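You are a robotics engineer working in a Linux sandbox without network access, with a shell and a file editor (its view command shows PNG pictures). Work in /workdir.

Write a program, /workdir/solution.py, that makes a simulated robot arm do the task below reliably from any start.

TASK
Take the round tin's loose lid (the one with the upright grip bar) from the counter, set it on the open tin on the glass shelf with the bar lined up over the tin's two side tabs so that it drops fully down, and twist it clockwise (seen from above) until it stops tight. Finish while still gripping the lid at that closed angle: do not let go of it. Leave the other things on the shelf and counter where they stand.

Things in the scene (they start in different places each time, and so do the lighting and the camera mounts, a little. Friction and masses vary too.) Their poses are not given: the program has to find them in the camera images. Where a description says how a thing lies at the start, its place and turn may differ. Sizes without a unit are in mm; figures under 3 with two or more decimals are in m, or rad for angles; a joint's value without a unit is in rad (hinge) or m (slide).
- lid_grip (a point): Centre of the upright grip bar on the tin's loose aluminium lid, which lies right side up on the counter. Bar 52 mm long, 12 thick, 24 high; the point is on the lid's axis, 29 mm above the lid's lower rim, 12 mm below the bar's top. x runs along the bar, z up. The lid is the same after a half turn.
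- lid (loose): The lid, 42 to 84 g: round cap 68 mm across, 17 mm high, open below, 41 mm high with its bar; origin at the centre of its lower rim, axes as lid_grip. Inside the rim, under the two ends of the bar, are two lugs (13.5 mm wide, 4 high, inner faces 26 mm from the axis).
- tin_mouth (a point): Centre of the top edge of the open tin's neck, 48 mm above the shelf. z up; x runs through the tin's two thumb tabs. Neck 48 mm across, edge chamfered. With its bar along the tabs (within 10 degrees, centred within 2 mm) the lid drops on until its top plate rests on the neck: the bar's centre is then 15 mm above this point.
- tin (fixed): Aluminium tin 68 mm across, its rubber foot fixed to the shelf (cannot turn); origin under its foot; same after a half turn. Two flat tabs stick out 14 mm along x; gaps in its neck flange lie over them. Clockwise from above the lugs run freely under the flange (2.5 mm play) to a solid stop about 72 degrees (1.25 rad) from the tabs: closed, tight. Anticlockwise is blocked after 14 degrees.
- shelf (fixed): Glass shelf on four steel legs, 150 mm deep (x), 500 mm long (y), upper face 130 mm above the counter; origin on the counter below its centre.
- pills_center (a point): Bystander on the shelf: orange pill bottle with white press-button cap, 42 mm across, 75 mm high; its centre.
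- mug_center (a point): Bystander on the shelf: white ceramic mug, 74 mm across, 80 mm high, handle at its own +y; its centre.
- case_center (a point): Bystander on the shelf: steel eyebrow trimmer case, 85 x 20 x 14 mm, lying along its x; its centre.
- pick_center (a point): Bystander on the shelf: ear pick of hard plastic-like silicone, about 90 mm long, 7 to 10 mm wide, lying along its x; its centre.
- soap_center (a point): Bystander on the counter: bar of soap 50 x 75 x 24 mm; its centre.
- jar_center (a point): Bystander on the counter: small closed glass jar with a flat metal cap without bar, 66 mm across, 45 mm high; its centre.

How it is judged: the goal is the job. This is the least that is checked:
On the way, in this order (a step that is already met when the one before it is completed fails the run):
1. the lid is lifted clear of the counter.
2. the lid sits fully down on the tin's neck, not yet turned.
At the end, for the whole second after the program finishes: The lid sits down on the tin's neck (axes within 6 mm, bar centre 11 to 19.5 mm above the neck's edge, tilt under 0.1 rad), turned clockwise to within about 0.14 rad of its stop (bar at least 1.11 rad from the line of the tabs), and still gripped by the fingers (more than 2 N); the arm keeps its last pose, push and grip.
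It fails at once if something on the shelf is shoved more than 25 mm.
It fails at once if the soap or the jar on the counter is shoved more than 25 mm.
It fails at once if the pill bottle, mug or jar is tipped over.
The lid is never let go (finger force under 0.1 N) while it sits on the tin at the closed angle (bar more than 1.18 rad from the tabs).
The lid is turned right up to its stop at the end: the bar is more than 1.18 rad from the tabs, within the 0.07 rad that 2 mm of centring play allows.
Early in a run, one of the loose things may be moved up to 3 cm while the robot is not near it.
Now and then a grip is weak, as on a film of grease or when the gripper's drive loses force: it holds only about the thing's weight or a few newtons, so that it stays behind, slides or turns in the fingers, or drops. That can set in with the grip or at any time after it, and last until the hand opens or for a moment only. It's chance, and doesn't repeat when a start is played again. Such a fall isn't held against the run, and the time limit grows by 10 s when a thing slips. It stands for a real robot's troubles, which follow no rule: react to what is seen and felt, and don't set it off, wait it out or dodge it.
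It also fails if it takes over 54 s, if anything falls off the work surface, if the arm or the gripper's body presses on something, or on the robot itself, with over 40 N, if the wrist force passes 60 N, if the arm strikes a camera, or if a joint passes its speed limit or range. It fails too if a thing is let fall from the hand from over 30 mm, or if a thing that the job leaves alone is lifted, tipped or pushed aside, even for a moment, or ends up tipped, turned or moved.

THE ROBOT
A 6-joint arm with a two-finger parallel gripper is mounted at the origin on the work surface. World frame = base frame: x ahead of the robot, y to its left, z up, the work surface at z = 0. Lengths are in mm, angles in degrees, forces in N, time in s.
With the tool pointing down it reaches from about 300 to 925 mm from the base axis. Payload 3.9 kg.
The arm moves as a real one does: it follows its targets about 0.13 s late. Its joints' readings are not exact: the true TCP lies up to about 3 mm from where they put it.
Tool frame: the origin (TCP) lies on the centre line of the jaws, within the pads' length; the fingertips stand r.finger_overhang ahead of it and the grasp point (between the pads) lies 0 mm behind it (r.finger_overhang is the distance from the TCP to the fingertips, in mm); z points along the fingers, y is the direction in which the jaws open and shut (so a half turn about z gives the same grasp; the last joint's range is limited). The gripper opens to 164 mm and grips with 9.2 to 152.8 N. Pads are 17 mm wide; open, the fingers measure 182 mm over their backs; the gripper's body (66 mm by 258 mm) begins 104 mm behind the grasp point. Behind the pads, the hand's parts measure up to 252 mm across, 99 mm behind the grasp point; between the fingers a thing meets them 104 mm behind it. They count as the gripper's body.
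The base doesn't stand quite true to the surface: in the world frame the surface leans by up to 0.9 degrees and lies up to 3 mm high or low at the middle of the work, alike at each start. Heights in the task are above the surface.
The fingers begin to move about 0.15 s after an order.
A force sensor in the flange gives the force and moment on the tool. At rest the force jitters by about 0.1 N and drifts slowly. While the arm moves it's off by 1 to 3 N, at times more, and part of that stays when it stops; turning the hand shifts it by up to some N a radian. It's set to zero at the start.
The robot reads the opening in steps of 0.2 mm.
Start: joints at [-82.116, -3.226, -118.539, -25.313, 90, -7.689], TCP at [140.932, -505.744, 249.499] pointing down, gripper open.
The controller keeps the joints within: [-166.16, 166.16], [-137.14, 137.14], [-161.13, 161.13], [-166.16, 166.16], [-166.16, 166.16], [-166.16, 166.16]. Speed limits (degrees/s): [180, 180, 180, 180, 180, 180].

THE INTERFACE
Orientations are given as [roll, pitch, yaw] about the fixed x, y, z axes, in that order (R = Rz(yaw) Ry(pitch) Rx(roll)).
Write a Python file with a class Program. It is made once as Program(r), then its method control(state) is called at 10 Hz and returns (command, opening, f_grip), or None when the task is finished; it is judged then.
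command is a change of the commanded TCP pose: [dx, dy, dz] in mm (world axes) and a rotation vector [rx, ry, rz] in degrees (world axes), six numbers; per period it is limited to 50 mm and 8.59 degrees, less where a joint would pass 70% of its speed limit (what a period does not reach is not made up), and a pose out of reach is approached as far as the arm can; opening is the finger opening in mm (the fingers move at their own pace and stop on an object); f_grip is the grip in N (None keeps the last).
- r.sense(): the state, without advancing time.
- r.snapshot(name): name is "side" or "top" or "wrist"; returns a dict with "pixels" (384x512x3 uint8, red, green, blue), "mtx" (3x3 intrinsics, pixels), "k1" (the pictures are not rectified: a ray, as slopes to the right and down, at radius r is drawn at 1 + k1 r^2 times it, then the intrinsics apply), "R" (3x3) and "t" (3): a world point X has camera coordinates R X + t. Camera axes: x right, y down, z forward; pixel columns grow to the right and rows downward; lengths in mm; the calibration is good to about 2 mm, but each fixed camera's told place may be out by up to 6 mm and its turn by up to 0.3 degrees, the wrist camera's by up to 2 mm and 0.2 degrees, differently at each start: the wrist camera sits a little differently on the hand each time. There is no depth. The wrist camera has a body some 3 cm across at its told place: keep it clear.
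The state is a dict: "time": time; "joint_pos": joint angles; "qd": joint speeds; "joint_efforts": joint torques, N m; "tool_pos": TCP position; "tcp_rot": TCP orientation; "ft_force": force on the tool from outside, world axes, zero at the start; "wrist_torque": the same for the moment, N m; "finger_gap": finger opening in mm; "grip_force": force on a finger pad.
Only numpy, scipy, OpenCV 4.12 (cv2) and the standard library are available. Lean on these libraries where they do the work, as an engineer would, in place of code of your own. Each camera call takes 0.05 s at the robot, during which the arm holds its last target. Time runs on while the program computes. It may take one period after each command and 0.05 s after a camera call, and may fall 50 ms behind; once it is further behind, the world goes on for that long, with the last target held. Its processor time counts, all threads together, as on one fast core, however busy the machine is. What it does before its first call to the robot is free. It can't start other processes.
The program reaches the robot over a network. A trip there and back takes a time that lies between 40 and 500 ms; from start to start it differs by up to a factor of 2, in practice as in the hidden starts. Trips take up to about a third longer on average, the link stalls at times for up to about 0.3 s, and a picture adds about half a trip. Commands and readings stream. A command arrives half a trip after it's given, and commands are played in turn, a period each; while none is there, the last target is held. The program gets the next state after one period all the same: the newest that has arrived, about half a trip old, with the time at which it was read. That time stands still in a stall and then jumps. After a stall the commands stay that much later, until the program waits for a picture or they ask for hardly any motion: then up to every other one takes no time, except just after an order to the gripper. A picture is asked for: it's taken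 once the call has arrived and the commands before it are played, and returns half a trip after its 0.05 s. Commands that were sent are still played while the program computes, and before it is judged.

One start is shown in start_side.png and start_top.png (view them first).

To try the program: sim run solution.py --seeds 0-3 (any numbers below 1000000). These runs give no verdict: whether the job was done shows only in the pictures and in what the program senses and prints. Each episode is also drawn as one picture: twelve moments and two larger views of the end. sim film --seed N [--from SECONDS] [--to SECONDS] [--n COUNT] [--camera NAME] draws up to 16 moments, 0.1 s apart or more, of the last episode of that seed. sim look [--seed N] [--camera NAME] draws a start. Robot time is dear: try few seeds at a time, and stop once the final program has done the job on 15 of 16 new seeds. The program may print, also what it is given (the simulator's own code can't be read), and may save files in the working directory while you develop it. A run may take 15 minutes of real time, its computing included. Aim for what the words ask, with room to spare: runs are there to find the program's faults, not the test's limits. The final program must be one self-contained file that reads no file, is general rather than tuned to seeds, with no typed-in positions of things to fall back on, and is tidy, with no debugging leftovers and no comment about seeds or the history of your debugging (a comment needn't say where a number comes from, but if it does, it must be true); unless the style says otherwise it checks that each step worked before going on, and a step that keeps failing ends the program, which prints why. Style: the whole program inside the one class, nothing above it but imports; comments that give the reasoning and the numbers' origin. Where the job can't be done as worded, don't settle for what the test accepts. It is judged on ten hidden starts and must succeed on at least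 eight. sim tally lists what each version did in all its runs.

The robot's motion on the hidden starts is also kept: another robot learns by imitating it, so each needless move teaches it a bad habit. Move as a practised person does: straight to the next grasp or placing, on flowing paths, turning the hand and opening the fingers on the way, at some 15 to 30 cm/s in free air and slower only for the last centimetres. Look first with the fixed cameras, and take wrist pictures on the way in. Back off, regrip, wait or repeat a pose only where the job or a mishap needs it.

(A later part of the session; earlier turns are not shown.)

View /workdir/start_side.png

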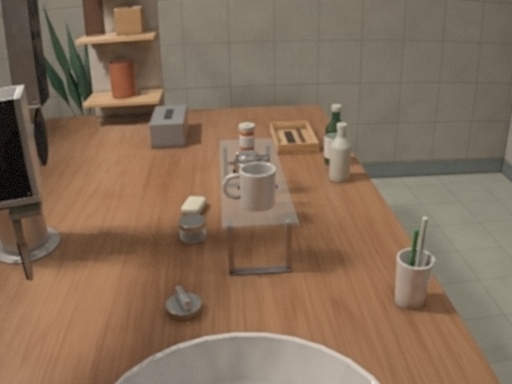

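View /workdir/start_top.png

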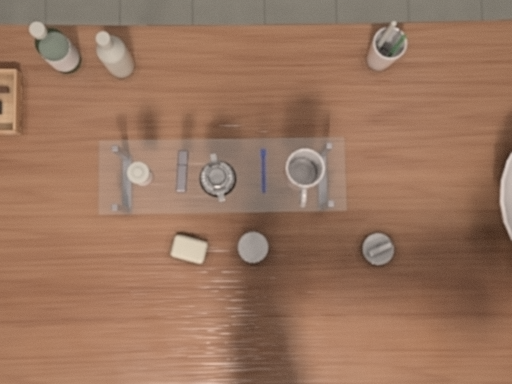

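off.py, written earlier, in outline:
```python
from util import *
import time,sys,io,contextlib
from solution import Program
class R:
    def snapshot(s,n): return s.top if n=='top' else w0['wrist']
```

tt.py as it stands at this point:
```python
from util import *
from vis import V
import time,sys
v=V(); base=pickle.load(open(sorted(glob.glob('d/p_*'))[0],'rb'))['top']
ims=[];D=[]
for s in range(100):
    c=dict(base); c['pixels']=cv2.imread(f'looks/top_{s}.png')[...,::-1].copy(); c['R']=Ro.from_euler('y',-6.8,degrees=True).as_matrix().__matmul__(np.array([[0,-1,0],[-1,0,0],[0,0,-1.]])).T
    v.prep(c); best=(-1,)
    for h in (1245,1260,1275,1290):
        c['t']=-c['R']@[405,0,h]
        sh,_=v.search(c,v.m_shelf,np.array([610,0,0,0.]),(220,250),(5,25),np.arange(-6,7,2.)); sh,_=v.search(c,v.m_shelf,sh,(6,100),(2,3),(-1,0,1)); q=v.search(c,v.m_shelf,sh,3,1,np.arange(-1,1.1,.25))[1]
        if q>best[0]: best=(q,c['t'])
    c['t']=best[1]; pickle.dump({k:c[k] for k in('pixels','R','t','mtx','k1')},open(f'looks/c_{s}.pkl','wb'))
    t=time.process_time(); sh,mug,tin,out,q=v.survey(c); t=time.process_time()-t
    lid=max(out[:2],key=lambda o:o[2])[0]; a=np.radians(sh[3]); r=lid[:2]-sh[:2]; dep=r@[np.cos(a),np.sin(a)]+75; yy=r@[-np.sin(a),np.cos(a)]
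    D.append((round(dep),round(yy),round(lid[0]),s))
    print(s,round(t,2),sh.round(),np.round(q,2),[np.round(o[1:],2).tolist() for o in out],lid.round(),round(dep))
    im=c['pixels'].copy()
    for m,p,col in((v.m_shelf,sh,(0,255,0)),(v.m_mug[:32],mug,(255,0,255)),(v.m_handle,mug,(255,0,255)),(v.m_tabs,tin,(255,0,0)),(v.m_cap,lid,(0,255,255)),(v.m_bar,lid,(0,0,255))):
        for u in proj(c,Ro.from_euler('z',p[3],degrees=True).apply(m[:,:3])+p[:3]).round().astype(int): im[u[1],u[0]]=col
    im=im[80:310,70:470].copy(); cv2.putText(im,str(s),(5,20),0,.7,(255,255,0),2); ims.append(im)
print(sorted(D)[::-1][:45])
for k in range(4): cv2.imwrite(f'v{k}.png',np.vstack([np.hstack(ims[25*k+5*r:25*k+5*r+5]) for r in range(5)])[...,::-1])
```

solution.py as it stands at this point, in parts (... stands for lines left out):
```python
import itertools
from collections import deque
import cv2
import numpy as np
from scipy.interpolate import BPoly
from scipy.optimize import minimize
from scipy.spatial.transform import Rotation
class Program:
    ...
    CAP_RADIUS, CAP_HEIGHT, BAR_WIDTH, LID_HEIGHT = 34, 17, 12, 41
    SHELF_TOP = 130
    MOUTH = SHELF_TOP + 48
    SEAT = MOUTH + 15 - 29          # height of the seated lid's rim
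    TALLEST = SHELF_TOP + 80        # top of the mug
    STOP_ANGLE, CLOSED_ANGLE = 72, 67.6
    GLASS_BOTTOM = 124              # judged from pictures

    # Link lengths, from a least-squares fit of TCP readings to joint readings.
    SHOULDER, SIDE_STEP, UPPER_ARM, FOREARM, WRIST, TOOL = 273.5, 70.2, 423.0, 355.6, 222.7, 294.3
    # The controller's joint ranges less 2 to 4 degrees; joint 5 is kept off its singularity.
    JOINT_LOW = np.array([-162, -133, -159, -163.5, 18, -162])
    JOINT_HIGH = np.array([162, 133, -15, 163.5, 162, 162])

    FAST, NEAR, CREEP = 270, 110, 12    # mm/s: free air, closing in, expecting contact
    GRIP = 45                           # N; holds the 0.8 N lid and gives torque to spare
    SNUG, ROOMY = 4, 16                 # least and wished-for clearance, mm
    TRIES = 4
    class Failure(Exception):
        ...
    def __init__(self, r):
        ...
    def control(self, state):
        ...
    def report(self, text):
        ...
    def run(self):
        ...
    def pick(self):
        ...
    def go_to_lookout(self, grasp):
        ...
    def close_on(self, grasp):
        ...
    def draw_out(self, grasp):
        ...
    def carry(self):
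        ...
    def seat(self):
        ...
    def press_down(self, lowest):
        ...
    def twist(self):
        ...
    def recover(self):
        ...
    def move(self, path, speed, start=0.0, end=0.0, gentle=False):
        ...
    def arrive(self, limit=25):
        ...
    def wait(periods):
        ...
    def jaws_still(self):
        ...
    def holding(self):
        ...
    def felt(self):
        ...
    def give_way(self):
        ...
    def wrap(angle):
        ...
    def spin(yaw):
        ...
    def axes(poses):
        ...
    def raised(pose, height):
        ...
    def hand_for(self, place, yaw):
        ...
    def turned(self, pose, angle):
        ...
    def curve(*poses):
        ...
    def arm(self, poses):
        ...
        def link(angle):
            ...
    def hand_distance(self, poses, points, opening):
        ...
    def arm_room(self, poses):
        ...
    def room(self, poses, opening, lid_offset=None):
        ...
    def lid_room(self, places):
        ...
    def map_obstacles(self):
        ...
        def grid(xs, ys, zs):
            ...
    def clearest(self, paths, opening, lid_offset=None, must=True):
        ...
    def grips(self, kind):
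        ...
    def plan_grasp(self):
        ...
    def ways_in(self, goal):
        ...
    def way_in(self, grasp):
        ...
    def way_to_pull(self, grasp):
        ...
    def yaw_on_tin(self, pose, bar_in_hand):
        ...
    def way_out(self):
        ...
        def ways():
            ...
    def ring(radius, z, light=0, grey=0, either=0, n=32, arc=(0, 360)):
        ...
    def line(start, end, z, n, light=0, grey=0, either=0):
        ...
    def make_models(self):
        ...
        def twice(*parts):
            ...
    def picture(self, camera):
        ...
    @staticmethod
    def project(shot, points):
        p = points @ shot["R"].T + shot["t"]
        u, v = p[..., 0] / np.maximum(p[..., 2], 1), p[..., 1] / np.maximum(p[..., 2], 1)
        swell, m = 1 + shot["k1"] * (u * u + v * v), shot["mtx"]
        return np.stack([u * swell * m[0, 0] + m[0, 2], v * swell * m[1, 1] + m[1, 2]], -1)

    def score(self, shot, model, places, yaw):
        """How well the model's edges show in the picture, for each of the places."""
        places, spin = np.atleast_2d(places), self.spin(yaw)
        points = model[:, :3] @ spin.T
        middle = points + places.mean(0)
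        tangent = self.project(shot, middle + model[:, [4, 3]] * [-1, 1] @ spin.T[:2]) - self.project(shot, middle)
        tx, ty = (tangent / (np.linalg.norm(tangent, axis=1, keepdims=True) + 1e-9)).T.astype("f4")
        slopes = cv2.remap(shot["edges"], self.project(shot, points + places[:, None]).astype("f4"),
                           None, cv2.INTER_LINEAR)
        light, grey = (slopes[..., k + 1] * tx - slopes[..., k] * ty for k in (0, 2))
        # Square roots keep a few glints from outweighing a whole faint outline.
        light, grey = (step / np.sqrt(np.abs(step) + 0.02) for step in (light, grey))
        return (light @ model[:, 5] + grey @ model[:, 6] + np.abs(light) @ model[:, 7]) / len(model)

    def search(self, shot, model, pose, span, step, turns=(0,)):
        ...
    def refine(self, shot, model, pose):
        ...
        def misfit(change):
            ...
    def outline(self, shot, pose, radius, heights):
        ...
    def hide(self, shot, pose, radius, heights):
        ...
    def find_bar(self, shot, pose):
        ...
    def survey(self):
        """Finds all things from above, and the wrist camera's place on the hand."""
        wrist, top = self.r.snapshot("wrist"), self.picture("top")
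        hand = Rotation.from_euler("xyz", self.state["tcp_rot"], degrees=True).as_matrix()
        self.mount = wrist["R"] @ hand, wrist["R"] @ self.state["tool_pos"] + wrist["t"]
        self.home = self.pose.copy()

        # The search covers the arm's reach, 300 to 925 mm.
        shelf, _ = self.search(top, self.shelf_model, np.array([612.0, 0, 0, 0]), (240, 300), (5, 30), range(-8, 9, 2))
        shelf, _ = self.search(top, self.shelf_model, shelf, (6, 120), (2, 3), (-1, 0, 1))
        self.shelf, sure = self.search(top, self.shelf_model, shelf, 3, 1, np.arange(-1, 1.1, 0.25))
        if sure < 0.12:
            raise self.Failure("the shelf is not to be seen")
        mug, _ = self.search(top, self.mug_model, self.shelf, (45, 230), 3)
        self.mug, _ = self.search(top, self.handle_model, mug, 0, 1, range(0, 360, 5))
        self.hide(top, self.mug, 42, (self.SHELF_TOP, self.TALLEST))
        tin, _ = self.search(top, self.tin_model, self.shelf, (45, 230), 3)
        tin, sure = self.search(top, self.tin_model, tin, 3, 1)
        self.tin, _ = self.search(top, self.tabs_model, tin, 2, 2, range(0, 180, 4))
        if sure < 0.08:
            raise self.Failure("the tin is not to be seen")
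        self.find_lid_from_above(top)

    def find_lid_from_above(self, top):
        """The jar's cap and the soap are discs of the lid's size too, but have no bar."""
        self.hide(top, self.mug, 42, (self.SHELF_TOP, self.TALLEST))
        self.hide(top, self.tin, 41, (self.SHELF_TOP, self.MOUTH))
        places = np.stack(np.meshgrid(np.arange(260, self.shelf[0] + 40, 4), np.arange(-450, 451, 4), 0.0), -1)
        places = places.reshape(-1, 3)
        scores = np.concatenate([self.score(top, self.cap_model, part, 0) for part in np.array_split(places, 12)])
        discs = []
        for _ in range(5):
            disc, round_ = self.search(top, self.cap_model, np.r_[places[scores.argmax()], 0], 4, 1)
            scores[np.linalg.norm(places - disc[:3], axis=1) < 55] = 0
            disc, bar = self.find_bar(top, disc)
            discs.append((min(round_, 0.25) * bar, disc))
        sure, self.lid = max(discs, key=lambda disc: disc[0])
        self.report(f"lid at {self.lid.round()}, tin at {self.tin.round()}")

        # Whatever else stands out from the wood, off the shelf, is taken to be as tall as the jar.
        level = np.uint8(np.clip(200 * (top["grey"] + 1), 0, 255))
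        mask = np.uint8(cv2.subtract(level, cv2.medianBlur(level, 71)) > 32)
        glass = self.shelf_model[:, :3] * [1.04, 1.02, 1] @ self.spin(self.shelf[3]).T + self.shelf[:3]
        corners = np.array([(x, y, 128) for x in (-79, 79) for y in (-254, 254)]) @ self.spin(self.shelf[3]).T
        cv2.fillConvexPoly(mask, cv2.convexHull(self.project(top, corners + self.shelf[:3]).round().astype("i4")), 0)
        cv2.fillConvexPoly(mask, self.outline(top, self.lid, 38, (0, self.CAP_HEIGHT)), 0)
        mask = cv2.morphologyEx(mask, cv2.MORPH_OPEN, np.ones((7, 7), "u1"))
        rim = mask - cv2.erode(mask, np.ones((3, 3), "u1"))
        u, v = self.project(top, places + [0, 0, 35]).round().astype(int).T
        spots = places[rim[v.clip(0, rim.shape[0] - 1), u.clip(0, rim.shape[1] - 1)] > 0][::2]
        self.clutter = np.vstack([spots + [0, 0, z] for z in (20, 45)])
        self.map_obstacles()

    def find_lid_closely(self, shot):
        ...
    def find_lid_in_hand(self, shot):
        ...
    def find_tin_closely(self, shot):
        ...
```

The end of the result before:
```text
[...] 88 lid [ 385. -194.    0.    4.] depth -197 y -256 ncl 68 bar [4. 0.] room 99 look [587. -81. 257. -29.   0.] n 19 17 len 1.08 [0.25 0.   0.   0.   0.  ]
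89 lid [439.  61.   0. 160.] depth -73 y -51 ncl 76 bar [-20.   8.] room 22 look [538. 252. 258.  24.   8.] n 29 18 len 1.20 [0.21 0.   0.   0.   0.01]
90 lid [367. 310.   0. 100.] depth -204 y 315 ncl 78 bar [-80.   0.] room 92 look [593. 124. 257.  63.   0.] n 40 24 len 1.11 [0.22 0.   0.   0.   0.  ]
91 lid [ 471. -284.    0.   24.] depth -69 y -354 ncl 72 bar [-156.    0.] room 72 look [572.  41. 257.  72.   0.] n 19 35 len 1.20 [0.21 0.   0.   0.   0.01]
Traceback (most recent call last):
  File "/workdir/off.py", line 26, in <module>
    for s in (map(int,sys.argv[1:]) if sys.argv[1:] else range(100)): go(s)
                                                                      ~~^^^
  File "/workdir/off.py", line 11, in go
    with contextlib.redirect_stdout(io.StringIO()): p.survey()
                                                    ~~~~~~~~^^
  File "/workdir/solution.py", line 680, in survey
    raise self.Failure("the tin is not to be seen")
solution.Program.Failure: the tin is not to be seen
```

```bash
cd /workdir; python3 - <<'E'
s=open('solution.py').read()
old=s[s.index("        scores = np.concatenate([self.score(top, self.cap_model"):s.index("        sure, self.lid = max(")]
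new='''        # Only places that are nearly as grey as the tin all over the disc are worth a look.
        grey = cv2.GaussianBlur(top["grey"], (0, 0), 1.5)
        metal = np.median(self.values(top, grey, self.tin[:3] + self.ring(25, self.MOUTH)[:, :3]))
        least = cv2.erode(grey, cv2.getStructuringElement(cv2.MORPH_ELLIPSE, (21, 21)))
        likely = places[self.values(top, least, places + [0, 0, self.CAP_HEIGHT]) > 0.6 * metal + 0.4 * np.median(grey)]
        scores = self.score(top, self.cap_model, likely, 0)
        discs = []
        for _ in range(5):
            disc, round_ = self.search(top, self.cap_model, np.r_[likely[scores.argmax()], 0], 4, 1)
            scores[np.linalg.norm(likely - disc[:3], axis=1) < 55] = 0
            disc, bar = self.find_bar(top, disc)
            discs.append((min(round_, 0.25) * bar, disc))
        self.discs = discs
'''
s=s.replace(old,new)
s=s.replace('''        u, v = self.project(top, places + [0, 0, 35]).round().astype(int).T
        spots = places[rim[v.clip(0, rim.shape[0] - 1), u.clip(0, rim.shape[1] - 1)] > 0][::2]
''','''        spots = places[self.values(top, rim, places + [0, 0, 35]) > 0][::2]
''')
s=s.replace('''    def score(self, shot''','''    def values(self, shot, image, points):
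        u, v = self.project(shot, points).round().astype(int).T
        return image[v.clip(0, image.shape[0] - 1), u.clip(0, image.shape[1] - 1)]

    def score(self, shot''')
s=s.replace('''        glass = self.shelf_model[:, :3] * [1.04, 1.02, 1] @ self.spin(self.shelf[3]).T + self.shelf[:3]
''','')
s=s.replace("-159, -163.5, 18","-160.3, -165.3, 18")
open('solution.py','w').write(s)
E
cat > off2.py <<'E'
from off import *
def load(s):
    r=R(); r.top=pickle.load(open(f'looks/c_{s}.pkl','rb')); p=Program(r); p.state=w0['st']; p.pose=np.r_[p.state['tool_pos'],-74.4,0]
    with contextlib.redirect_stdout(io.StringIO()):
        try: p.survey()
        except p.Failure as e: p.err=e
    return p
if __name__=='__main__':
  for s in range(100):
    p=load(s)
    if hasattr(p,'err'): print(s,p.err,p.shelf,p.mug,p.tin); continue
    d=sorted(p.discs,key=lambda d:-d[0]); l=p.spin(-p.shelf[3])@(p.lid-p.shelf)[:3]
    if d[0][0]<3*d[1][0] or l[0]>-60: print(s,[(round(a*1000,1),b.round().tolist()) for a,b in d[:3]],(l+[75,0,0]).round())
E
export OMP_NUM_THREADS=1 OPENBLAS_NUM_THREADS=1; python3 off2.py
```

```text
2 [(np.float64(9.3), [586.0, 26.0, 0.0, 144.0]), (np.float64(7.3), [533.0, -212.0, 0.0, 140.0]), (np.float64(3.8), [436.0, -61.0, 0.0, 164.0])] [105. 187.   0.]
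4 [(np.float64(6.6), [479.0, -122.0, 0.0, 160.0]), (np.float64(4.5), [421.0, -215.0, 0.0, 60.0]), (np.float64(3.5), [508.0, -17.0, 0.0, 176.0])] [  35. -232.    0.]
7 [(np.float64(18.9), [513.0, -196.0, 0.0, 16.0]), (np.float64(6.1), [429.0, 127.0, 0.0, 4.0]), (np.float64(3.2), [441.0, 21.0, 0.0, 44.0])] [  47. -291.    0.]
13 [(np.float64(14.8), [489.0, 153.0, 0.0, 80.0]), (np.float64(9.0), [719.0, 121.0, 0.0, 164.0]), (np.float64(7.2), [715.0, -147.0, 0.0, 0.0])] [-123.   65.    0.]
16 [(np.float64(20.8), [480.0, -211.0, 0.0, 44.0]), (np.float64(5.8), [496.0, 291.0, 0.0, 0.0]), (np.float64(3.8), [400.0, 149.0, 0.0, 152.0])] [  27. -310.    0.]
18 [(np.float64(19.8), [485.0, -75.0, 0.0, 4.0]), (np.float64(8.5), [498.0, -284.0, 0.0, 136.0]), (np.float64(4.6), [412.0, 207.0, 0.0, 136.0])] [15. 15.  0.]
23 [(np.float64(12.9), [549.0, -48.0, 0.0, 76.0]), (np.float64(7.1), [643.0, 122.0, 0.0, 4.0]), (np.float64(6.2), [479.0, 202.0, 0.0, 76.0])] [21. 22.  0.]
28 [(np.float64(13.6), [480.0, 227.0, 0.0, 72.0]), (np.float64(6.8), [403.0, -200.0, 0.0, 16.0]), (np.float64(4.6), [573.0, 282.0, 0.0, 56.0])] [  5. 140.   0.]
32 [(np.float64(24.7), [454.0, -110.0, 0.0, 144.0]), (np.float64(10.1), [644.0, 178.0, 0.0, 172.0]), (np.float64(5.2), [672.0, 122.0, 0.0, 164.0])] [ -97. -199.    0.]
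33 [(np.float64(13.1), [480.0, 9.0, 0.0, 144.0]), (np.float64(4.8), [407.0, -175.0, 0.0, 12.0]), (np.float64(2.0), [441.0, 193.0, 0.0, 48.0])] [ -4. 117.   0.]
37 [(np.float64(23.9), [490.0, -272.0, 0.0, 44.0]), (np.float64(8.3), [643.0, -102.0, 0.0, 0.0]), (np.float64(7.7), [638.0, 180.0, 0.0, 8.0])] [ -67. -356.    0.]
38 [(np.float64(16.6), [504.0, -240.0, 0.0, 132.0]), (np.float64(8.2), [455.0, 175.0, 0.0, 128.0]), (np.float64(1.7), [585.0, 54.0, 0.0, 56.0])] [  17. -123.    0.]
47 [(np.float64(16.8), [413.0, 96.0, 0.0, 56.0]), (np.float64(6.4), [448.0, -160.0, 0.0, 20.0]), (np.float64(2.0), [430.0, 2.0, 0.0, 84.0])] [-146.    7.    0.]
50 [(np.float64(12.4), [501.0, -42.0, 0.0, 52.0]), (np.float64(6.9), [556.0, -210.0, 0.0, 16.0]), (np.float64(6.5), [456.0, -197.0, 0.0, 28.0])] [ -5. -28.   0.]
55 [(np.float64(12.8), [496.0, -75.0, 0.0, 128.0]), (np.float64(5.9), [431.0, 156.0, 0.0, 152.0]), (np.float64(3.4), [537.0, -255.0, 0.0, 20.0])] [ 26. -24.   0.]
58 [(np.float64(15.6), [552.0, -16.0, 0.0, 108.0]), (np.float64(4.5), [418.0, 223.0, 0.0, 160.0]), (np.float64(3.2), [426.0, -168.0, 0.0, 88.0])] [ 51. -79.   0.]
60 [(np.float64(19.4), [527.0, -236.0, 0.0, 12.0]), (np.float64(5.3), [592.0, -264.0, 0.0, 0.0]), (np.float64(5.2), [566.0, 60.0, 0.0, 168.0])] [ 45. -66.   0.]
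62 [(np.float64(15.8), [478.0, 12.0, 0.0, 140.0]), (np.float64(6.7), [399.0, 204.0, 0.0, 160.0]), (np.float64(3.4), [494.0, 220.0, 0.0, 36.0])] [26.  4.  0.]
63 [(np.float64(21.4), [435.0, 325.0, 0.0, 24.0]), (np.float64(8.5), [568.0, 141.0, 0.0, 20.0]), (np.float64(7.3), [442.0, -214.0, 0.0, 52.0])] [-41. 380.   0.]
66 [(np.float64(12.9), [520.0, -80.0, 0.0, 136.0]), (np.float64(7.5), [418.0, -46.0, 0.0, 36.0]), (np.float64(3.1), [528.0, 250.0, 0.0, 164.0])] [  37. -128.    0.]
68 [(np.float64(18.2), [456.0, 151.0, 0.0, 104.0]), (np.float64(6.2), [645.0, 109.0, 0.0, 8.0]), (np.float64(4.9), [463.0, -36.0, 0.0, 64.0])] [-78. 235.   0.]
71 [(np.float64(9.7), [470.0, 70.0, 0.0, 104.0]), (np.float64(5.3), [482.0, -210.0, 0.0, 160.0]), (np.float64(5.1), [564.0, 302.0, 0.0, 52.0])] [ 10. -25.   0.]
77 [(np.float64(17.8), [483.0, -123.0, 0.0, 76.0]), (np.float64(10.4), [531.0, 65.0, 0.0, 176.0]), (np.float64(9.5), [544.0, -205.0, 0.0, 40.0])] [  35. -116.    0.]
80 [(np.float64(9.8), [518.0, 63.0, 0.0, 40.0]), (np.float64(4.5), [427.0, 207.0, 0.0, 140.0]), (np.float64(3.7), [604.0, -194.0, 0.0, 12.0])] [17. 48.  0.]
81 [(np.float64(6.5), [558.0, 8.0, 0.0, 152.0]), (np.float64(5.6), [407.0, 112.0, 0.0, 24.0]), (np.float64(3.0), [573.0, -118.0, 0.0, 0.0])] [ 79. 104.   0.]
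84 [(np.float64(23.2), [358.0, 246.0, 0.0, 168.0]), (np.float64(9.8), [656.0, -218.0, 0.0, 176.0]), (np.float64(4.0), [392.0, -12.0, 0.0, 4.0])] [-230.  267.    0.]
85 [(np.float64(29.6), [454.0, 200.0, 0.0, 44.0]), (np.float64(11.4), [684.0, -274.0, 0.0, 20.0]), (np.float64(7.3), [503.0, 39.0, 0.0, 24.0])] [-114.  268.    0.]
87 [(np.float64(14.4), [432.0, -159.0, 0.0, 84.0]), (np.float64(6.1), [448.0, 7.0, 0.0, 8.0]), (np.float64(2.1), [403.0, 217.0, 0.0, 0.0])] [-186. -150.    0.]
89 [(np.float64(28.2), [439.0, 61.0, 0.0, 160.0]), (np.float64(14.2), [600.0, -102.0, 0.0, 176.0]), (np.float64(4.6), [416.0, -192.0, 0.0, 152.0])] [-73. -51.   0.]
92 the tin is not to be seen [850.   -66.     0.    -1.75] [ 847.   -123.      0.    308.25] [878.    20.     0.    46.25]
93 [(np.float64(11.8), [521.0, 63.0, 0.0, 172.0]), (np.float64(5.7), [416.0, 160.0, 0.0, 156.0]), (np.float64(3.9), [589.0, -266.0, 0.0, 0.0])] [ 22. 115.   0.]
95 [(np.float64(24.4), [406.0, 84.0, 0.0, 8.0]), (np.float64(8.7), [627.0, 160.0, 0.0, 8.0]), (np.float64(7.4), [557.0, -250.0, 0.0, 24.0])] [-119.  114.    0.]
96 [(np.float64(12.2), [422.0, 59.0, 0.0, 104.0]), (np.float64(5.4), [568.0, 242.0, 0.0, 156.0]), (np.float64(4.3), [558.0, -54.0, 0.0, 176.0])] [-53.  28.   0.]
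97 [(np.float64(23.7), [457.0, 213.0, 0.0, 144.0]), (np.float64(10.8), [604.0, 154.0, 0.0, 172.0]), (np.float64(4.1), [468.0, -24.0, 0.0, 32.0])] [-40. 270.   0.]
98 [(np.float64(4.2), [382.0, -20.0, 0.0, 164.0]), (np.float64(3.6), [530.0, 112.0, 0.0, 176.0]), (np.float64(2.2), [557.0, -156.0, 0.0, 140.0])] [-77. -75.   0.]
```

```bash
cd /workdir; python3 - <<'E'
s=open('solution.py').read()
old=s[s.index("        self.hide(top, self.mug, 42, (self.SHELF_TOP, self.TALLEST))\n        self.hide(top, self.tin"):s.index("        sure, self.lid = max(")]
new='''        places = np.stack(np.meshgrid(np.arange(260, self.shelf[0] + 40, 4), np.arange(-450, 451, 4), 0.0), -1)
        places = places.reshape(-1, 3)
        # A disc counts only if all that shows of it is nearly as blue-grey as the tin.
        rgb = cv2.GaussianBlur(top["pixels"].astype("f4") + 5, (0, 0), 1.2)
        blue = np.log(rgb[..., 2] / rgb[..., 0])
        metal = np.median(self.values(top, blue, self.tin[:3] + self.ring(25, self.MOUTH)[:, :3]))
        filled = np.float32(blue > 0.72 * metal + 0.28 * np.median(blue))
        for thing, height in ((self.mug, self.TALLEST), (self.tin, self.MOUTH)):
            self.hide(top, thing, 41, (self.SHELF_TOP, height))
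            cv2.fillConvexPoly(filled, self.outline(top, thing, 39, (self.SHELF_TOP, height)), 1)
        disc = cv2.getStructuringElement(cv2.MORPH_ELLIPSE, (29, 29))
        filled = cv2.filter2D(filled, -1, disc / disc.sum())
        likely = places[self.values(top, filled, places + [0, 0, self.CAP_HEIGHT]) > 0.88]
        scores = self.score(top, self.cap_model, likely, 0)
        discs = []
        while len(discs) < 4 and scores.max() > 0.08:
            disc, round_ = self.search(top, self.cap_model, np.r_[likely[scores.argmax()], 0], 4, 1)
            scores[np.linalg.norm(likely - disc[:3], axis=1) < 55] = 0
            disc, bar = self.find_bar(top, disc)
            under = (disc[:3] - self.shelf[:3]) @ self.spin(self.shelf[3])
            discs.append((min(round_, 0.2) * bar, disc))
        self.discs = discs
'''
s=s.replace(old,new).replace("np.array([612.0, 0, 0, 0]), (240, 300)","np.array([590.0, 0, 0, 0]), (200, 300)")
open('solution.py','w').write(s)
E
sed -i 's/if d\[0\]\[0\]<3/if len(d)!=2 or d[0][0]<2.5/; s/or l\[0\]>-60/or l[0]>-40/' off2.py
export OMP_NUM_THREADS=1 OPENBLAS_NUM_THREADS=1; python3 off2.py | sed 's/np.float64//g'
```

```text
0 [((25.7), [465.0, 160.0, 0.0, 24.0]), ((0.8), [428.0, -220.0, 0.0, 108.0]), ((0.6), [564.0, -144.0, 0.0, 112.0])] [-16. 100.   0.]
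2 [((7.3), [533.0, -212.0, 0.0, 140.0]), ((2.8), [400.0, 107.0, 0.0, 12.0])] [ 64. -54.   0.]
3 [((15.6), [535.0, -1.0, 0.0, 44.0]), ((4.4), [663.0, 167.0, 0.0, 132.0]), ((1.0), [440.0, 174.0, 0.0, 100.0])] [-15.  32.   0.]
4 [((3.5), [508.0, -17.0, 0.0, 176.0]), ((3.2), [540.0, 324.0, 0.0, 12.0]), ((1.5), [390.0, 238.0, 0.0, 172.0])] [  61. -126.    0.]
7 [((15.1), [513.0, -196.0, 0.0, 16.0]), ((2.6), [441.0, 21.0, 0.0, 44.0])] [  47. -291.    0.]
16 [((16.6), [480.0, -211.0, 0.0, 44.0]), ((5.1), [504.0, 293.0, 0.0, 4.0]), ((1.0), [383.0, -37.0, 0.0, 176.0])] [  27. -310.    0.]
18 [((15.8), [485.0, -75.0, 0.0, 4.0]), ((7.0), [500.0, -286.0, 0.0, 136.0]), ((2.2), [413.0, -261.0, 0.0, 92.0])] [15. 15.  0.]
19 [((20.3), [422.0, 50.0, 0.0, 28.0]), ((4.0), [541.0, -145.0, 0.0, 128.0]), ((1.0), [376.0, 237.0, 0.0, 104.0])] [-20.  -9.   0.]
28 [((10.9), [480.0, 227.0, 0.0, 72.0]), ((2.7), [567.0, -118.0, 0.0, 128.0]), ((1.3), [403.0, -45.0, 0.0, 164.0])] [  5. 140.   0.]
33 [((10.5), [480.0, 9.0, 0.0, 144.0]), ((1.6), [441.0, 193.0, 0.0, 48.0]), ((1.0), [595.0, 87.0, 0.0, 40.0])] [ -4. 117.   0.]
34 [((19.2), [378.0, 165.0, 0.0, 84.0]), ((1.7), [527.0, -120.0, 0.0, 160.0]), ((1.3), [398.0, -245.0, 0.0, 96.0])] [-42.  88.   0.]
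37 [((19.1), [490.0, -272.0, 0.0, 44.0]), ((8.3), [643.0, -102.0, 0.0, 0.0]), ((2.0), [381.0, 161.0, 0.0, 4.0])] [ -67. -356.    0.]
41 [((16.8), [501.0, 286.0, 0.0, 144.0]), ((3.7), [687.0, -67.0, 0.0, 8.0]), ((1.0), [490.0, -223.0, 0.0, 124.0])] [-82. 163.   0.]
46 [((20.1), [421.0, 136.0, 0.0, 28.0]), ((0.9), [675.0, 113.0, 0.0, 172.0]), ((0.5), [403.0, -202.0, 0.0, 92.0])] [-139.  232.    0.]
48 [((25.0), [421.0, 44.0, 0.0, 156.0]), ((9.1), [557.0, 162.0, 0.0, 144.0]), ((3.8), [402.0, -173.0, 0.0, 116.0])] [-35.  80.   0.]
51 [((20.2), [575.0, -237.0, 0.0, 16.0]), ((2.6), [400.0, 169.0, 0.0, 32.0]), ((0.6), [690.0, -144.0, 0.0, 64.0])] [ -17. -297.    0.]
52 [((22.2), [396.0, 53.0, 0.0, 16.0]), ((7.2), [674.0, -86.0, 0.0, 172.0]), ((2.6), [392.0, -227.0, 0.0, 20.0])] [-187.  -89.    0.]
53 [((18.7), [440.0, -100.0, 0.0, 60.0]), ((6.3), [720.0, -143.0, 0.0, 4.0]), ((1.0), [409.0, 137.0, 0.0, 168.0])] [-190. -144.    0.]
54 [((16.8), [453.0, 94.0, 0.0, 140.0]), ((5.2), [676.0, -304.0, 0.0, 144.0]), ((1.3), [402.0, -235.0, 0.0, 168.0])] [-152.  200.    0.]
57 [((27.4), [446.0, -58.0, 0.0, 28.0]), ((4.2), [672.0, 219.0, 0.0, 24.0]), ((3.2), [697.0, -179.0, 0.0, 164.0])] [-149.  -86.    0.]
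58 [((12.8), [552.0, -16.0, 0.0, 108.0]), ((2.5), [426.0, -168.0, 0.0, 88.0])] [ 51. -79.   0.]
59 [((21.1), [394.0, -332.0, 0.0, 56.0]), ((2.2), [712.0, -127.0, 0.0, 8.0]), ((1.0), [458.0, 187.0, 0.0, 20.0])] [-205. -420.    0.]
60 [((15.5), [527.0, -236.0, 0.0, 12.0]), ((0.9), [416.0, -31.0, 0.0, 28.0])] [ 45. -66.   0.]
62 [((12.6), [478.0, 12.0, 0.0, 140.0]), ((8.0), [500.0, 202.0, 0.0, 20.0]), ((0.6), [390.0, -246.0, 0.0, 44.0])] [26.  4.  0.]
66 [((10.3), [520.0, -80.0, 0.0, 136.0]), ((1.1), [390.0, 169.0, 0.0, 132.0])] [  37. -128.    0.]
69 [((25.6), [466.0, 176.0, 0.0, 20.0]), ((3.4), [644.0, -137.0, 0.0, 140.0]), ((0.9), [443.0, -188.0, 0.0, 0.0])] [-56. 119.   0.]
75 [((24.0), [392.0, 12.0, 0.0, 124.0]), ((1.7), [383.0, -172.0, 0.0, 136.0]), ((0.6), [554.0, 141.0, 0.0, 64.0])] [-59.  71.   0.]
76 [((20.5), [478.0, -130.0, 0.0, 8.0]), ((5.2), [745.0, -161.0, 0.0, 176.0]), ((1.2), [466.0, 35.0, 0.0, 44.0])] [-155. -164.    0.]
77 [((14.2), [483.0, -123.0, 0.0, 76.0]), ((6.3), [533.0, -200.0, 0.0, 160.0]), ((1.3), [410.0, 159.0, 0.0, 20.0])] [  35. -116.    0.]
81 [((6.5), [558.0, 8.0, 0.0, 152.0]), ((1.4), [431.0, -239.0, 0.0, 80.0])] [ 79. 104.   0.]
83 [((17.9), [472.0, 240.0, 0.0, 12.0]), ((7.2), [560.0, -298.0, 0.0, 168.0]), ((4.7), [590.0, 100.0, 0.0, 0.0])] [-42. 342.   0.]
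84 [((18.6), [358.0, 246.0, 0.0, 168.0]), ((4.7), [675.0, -203.0, 0.0, 8.0]), ((0.7), [423.0, -157.0, 0.0, 140.0])] [-230.  267.    0.]
86 [((14.7), [557.0, 54.0, 0.0, 124.0]), ((5.1), [644.0, -143.0, 0.0, 172.0]), ((2.6), [417.0, -256.0, 0.0, 84.0])] [-26.  -4.   0.]
87 [((11.5), [432.0, -159.0, 0.0, 84.0]), ((1.7), [403.0, 217.0, 0.0, 0.0]), ((1.2), [727.0, 196.0, 0.0, 48.0])] [-186. -150.    0.]
88 the tin is not to be seen [634.   240.     0.     3.75] [640.   234.     0.    53.75] [664.    82.     0.   179.75]
90 [((24.3), [367.0, 310.0, 0.0, 100.0]), ((8.5), [606.0, -222.0, 0.0, 168.0]), ((4.0), [611.0, -102.0, 0.0, 4.0])] [-204.  315.    0.]
92 [((8.8), [415.0, -26.0, 0.0, 64.0]), ((5.6), [552.0, 221.0, 0.0, 148.0]), ((1.8), [397.0, 192.0, 0.0, 4.0])] [-27. -47.   0.]
95 [((19.5), [406.0, 84.0, 0.0, 8.0]), ((7.7), [627.0, 160.0, 0.0, 8.0]), ((1.8), [434.0, 211.0, 0.0, 92.0])] [-119.  114.    0.]
97 [((18.9), [457.0, 213.0, 0.0, 144.0]), ((9.4), [604.0, 154.0, 0.0, 172.0]), ((1.8), [420.0, -204.0, 0.0, 108.0])] [-40. 270.   0.]
98 [((3.6), [530.0, 112.0, 0.0, 176.0]), ((2.2), [557.0, -156.0, 0.0, 140.0]), ((1.5), [371.0, -247.0, 0.0, 56.0])] [69. 60.  0.]
```

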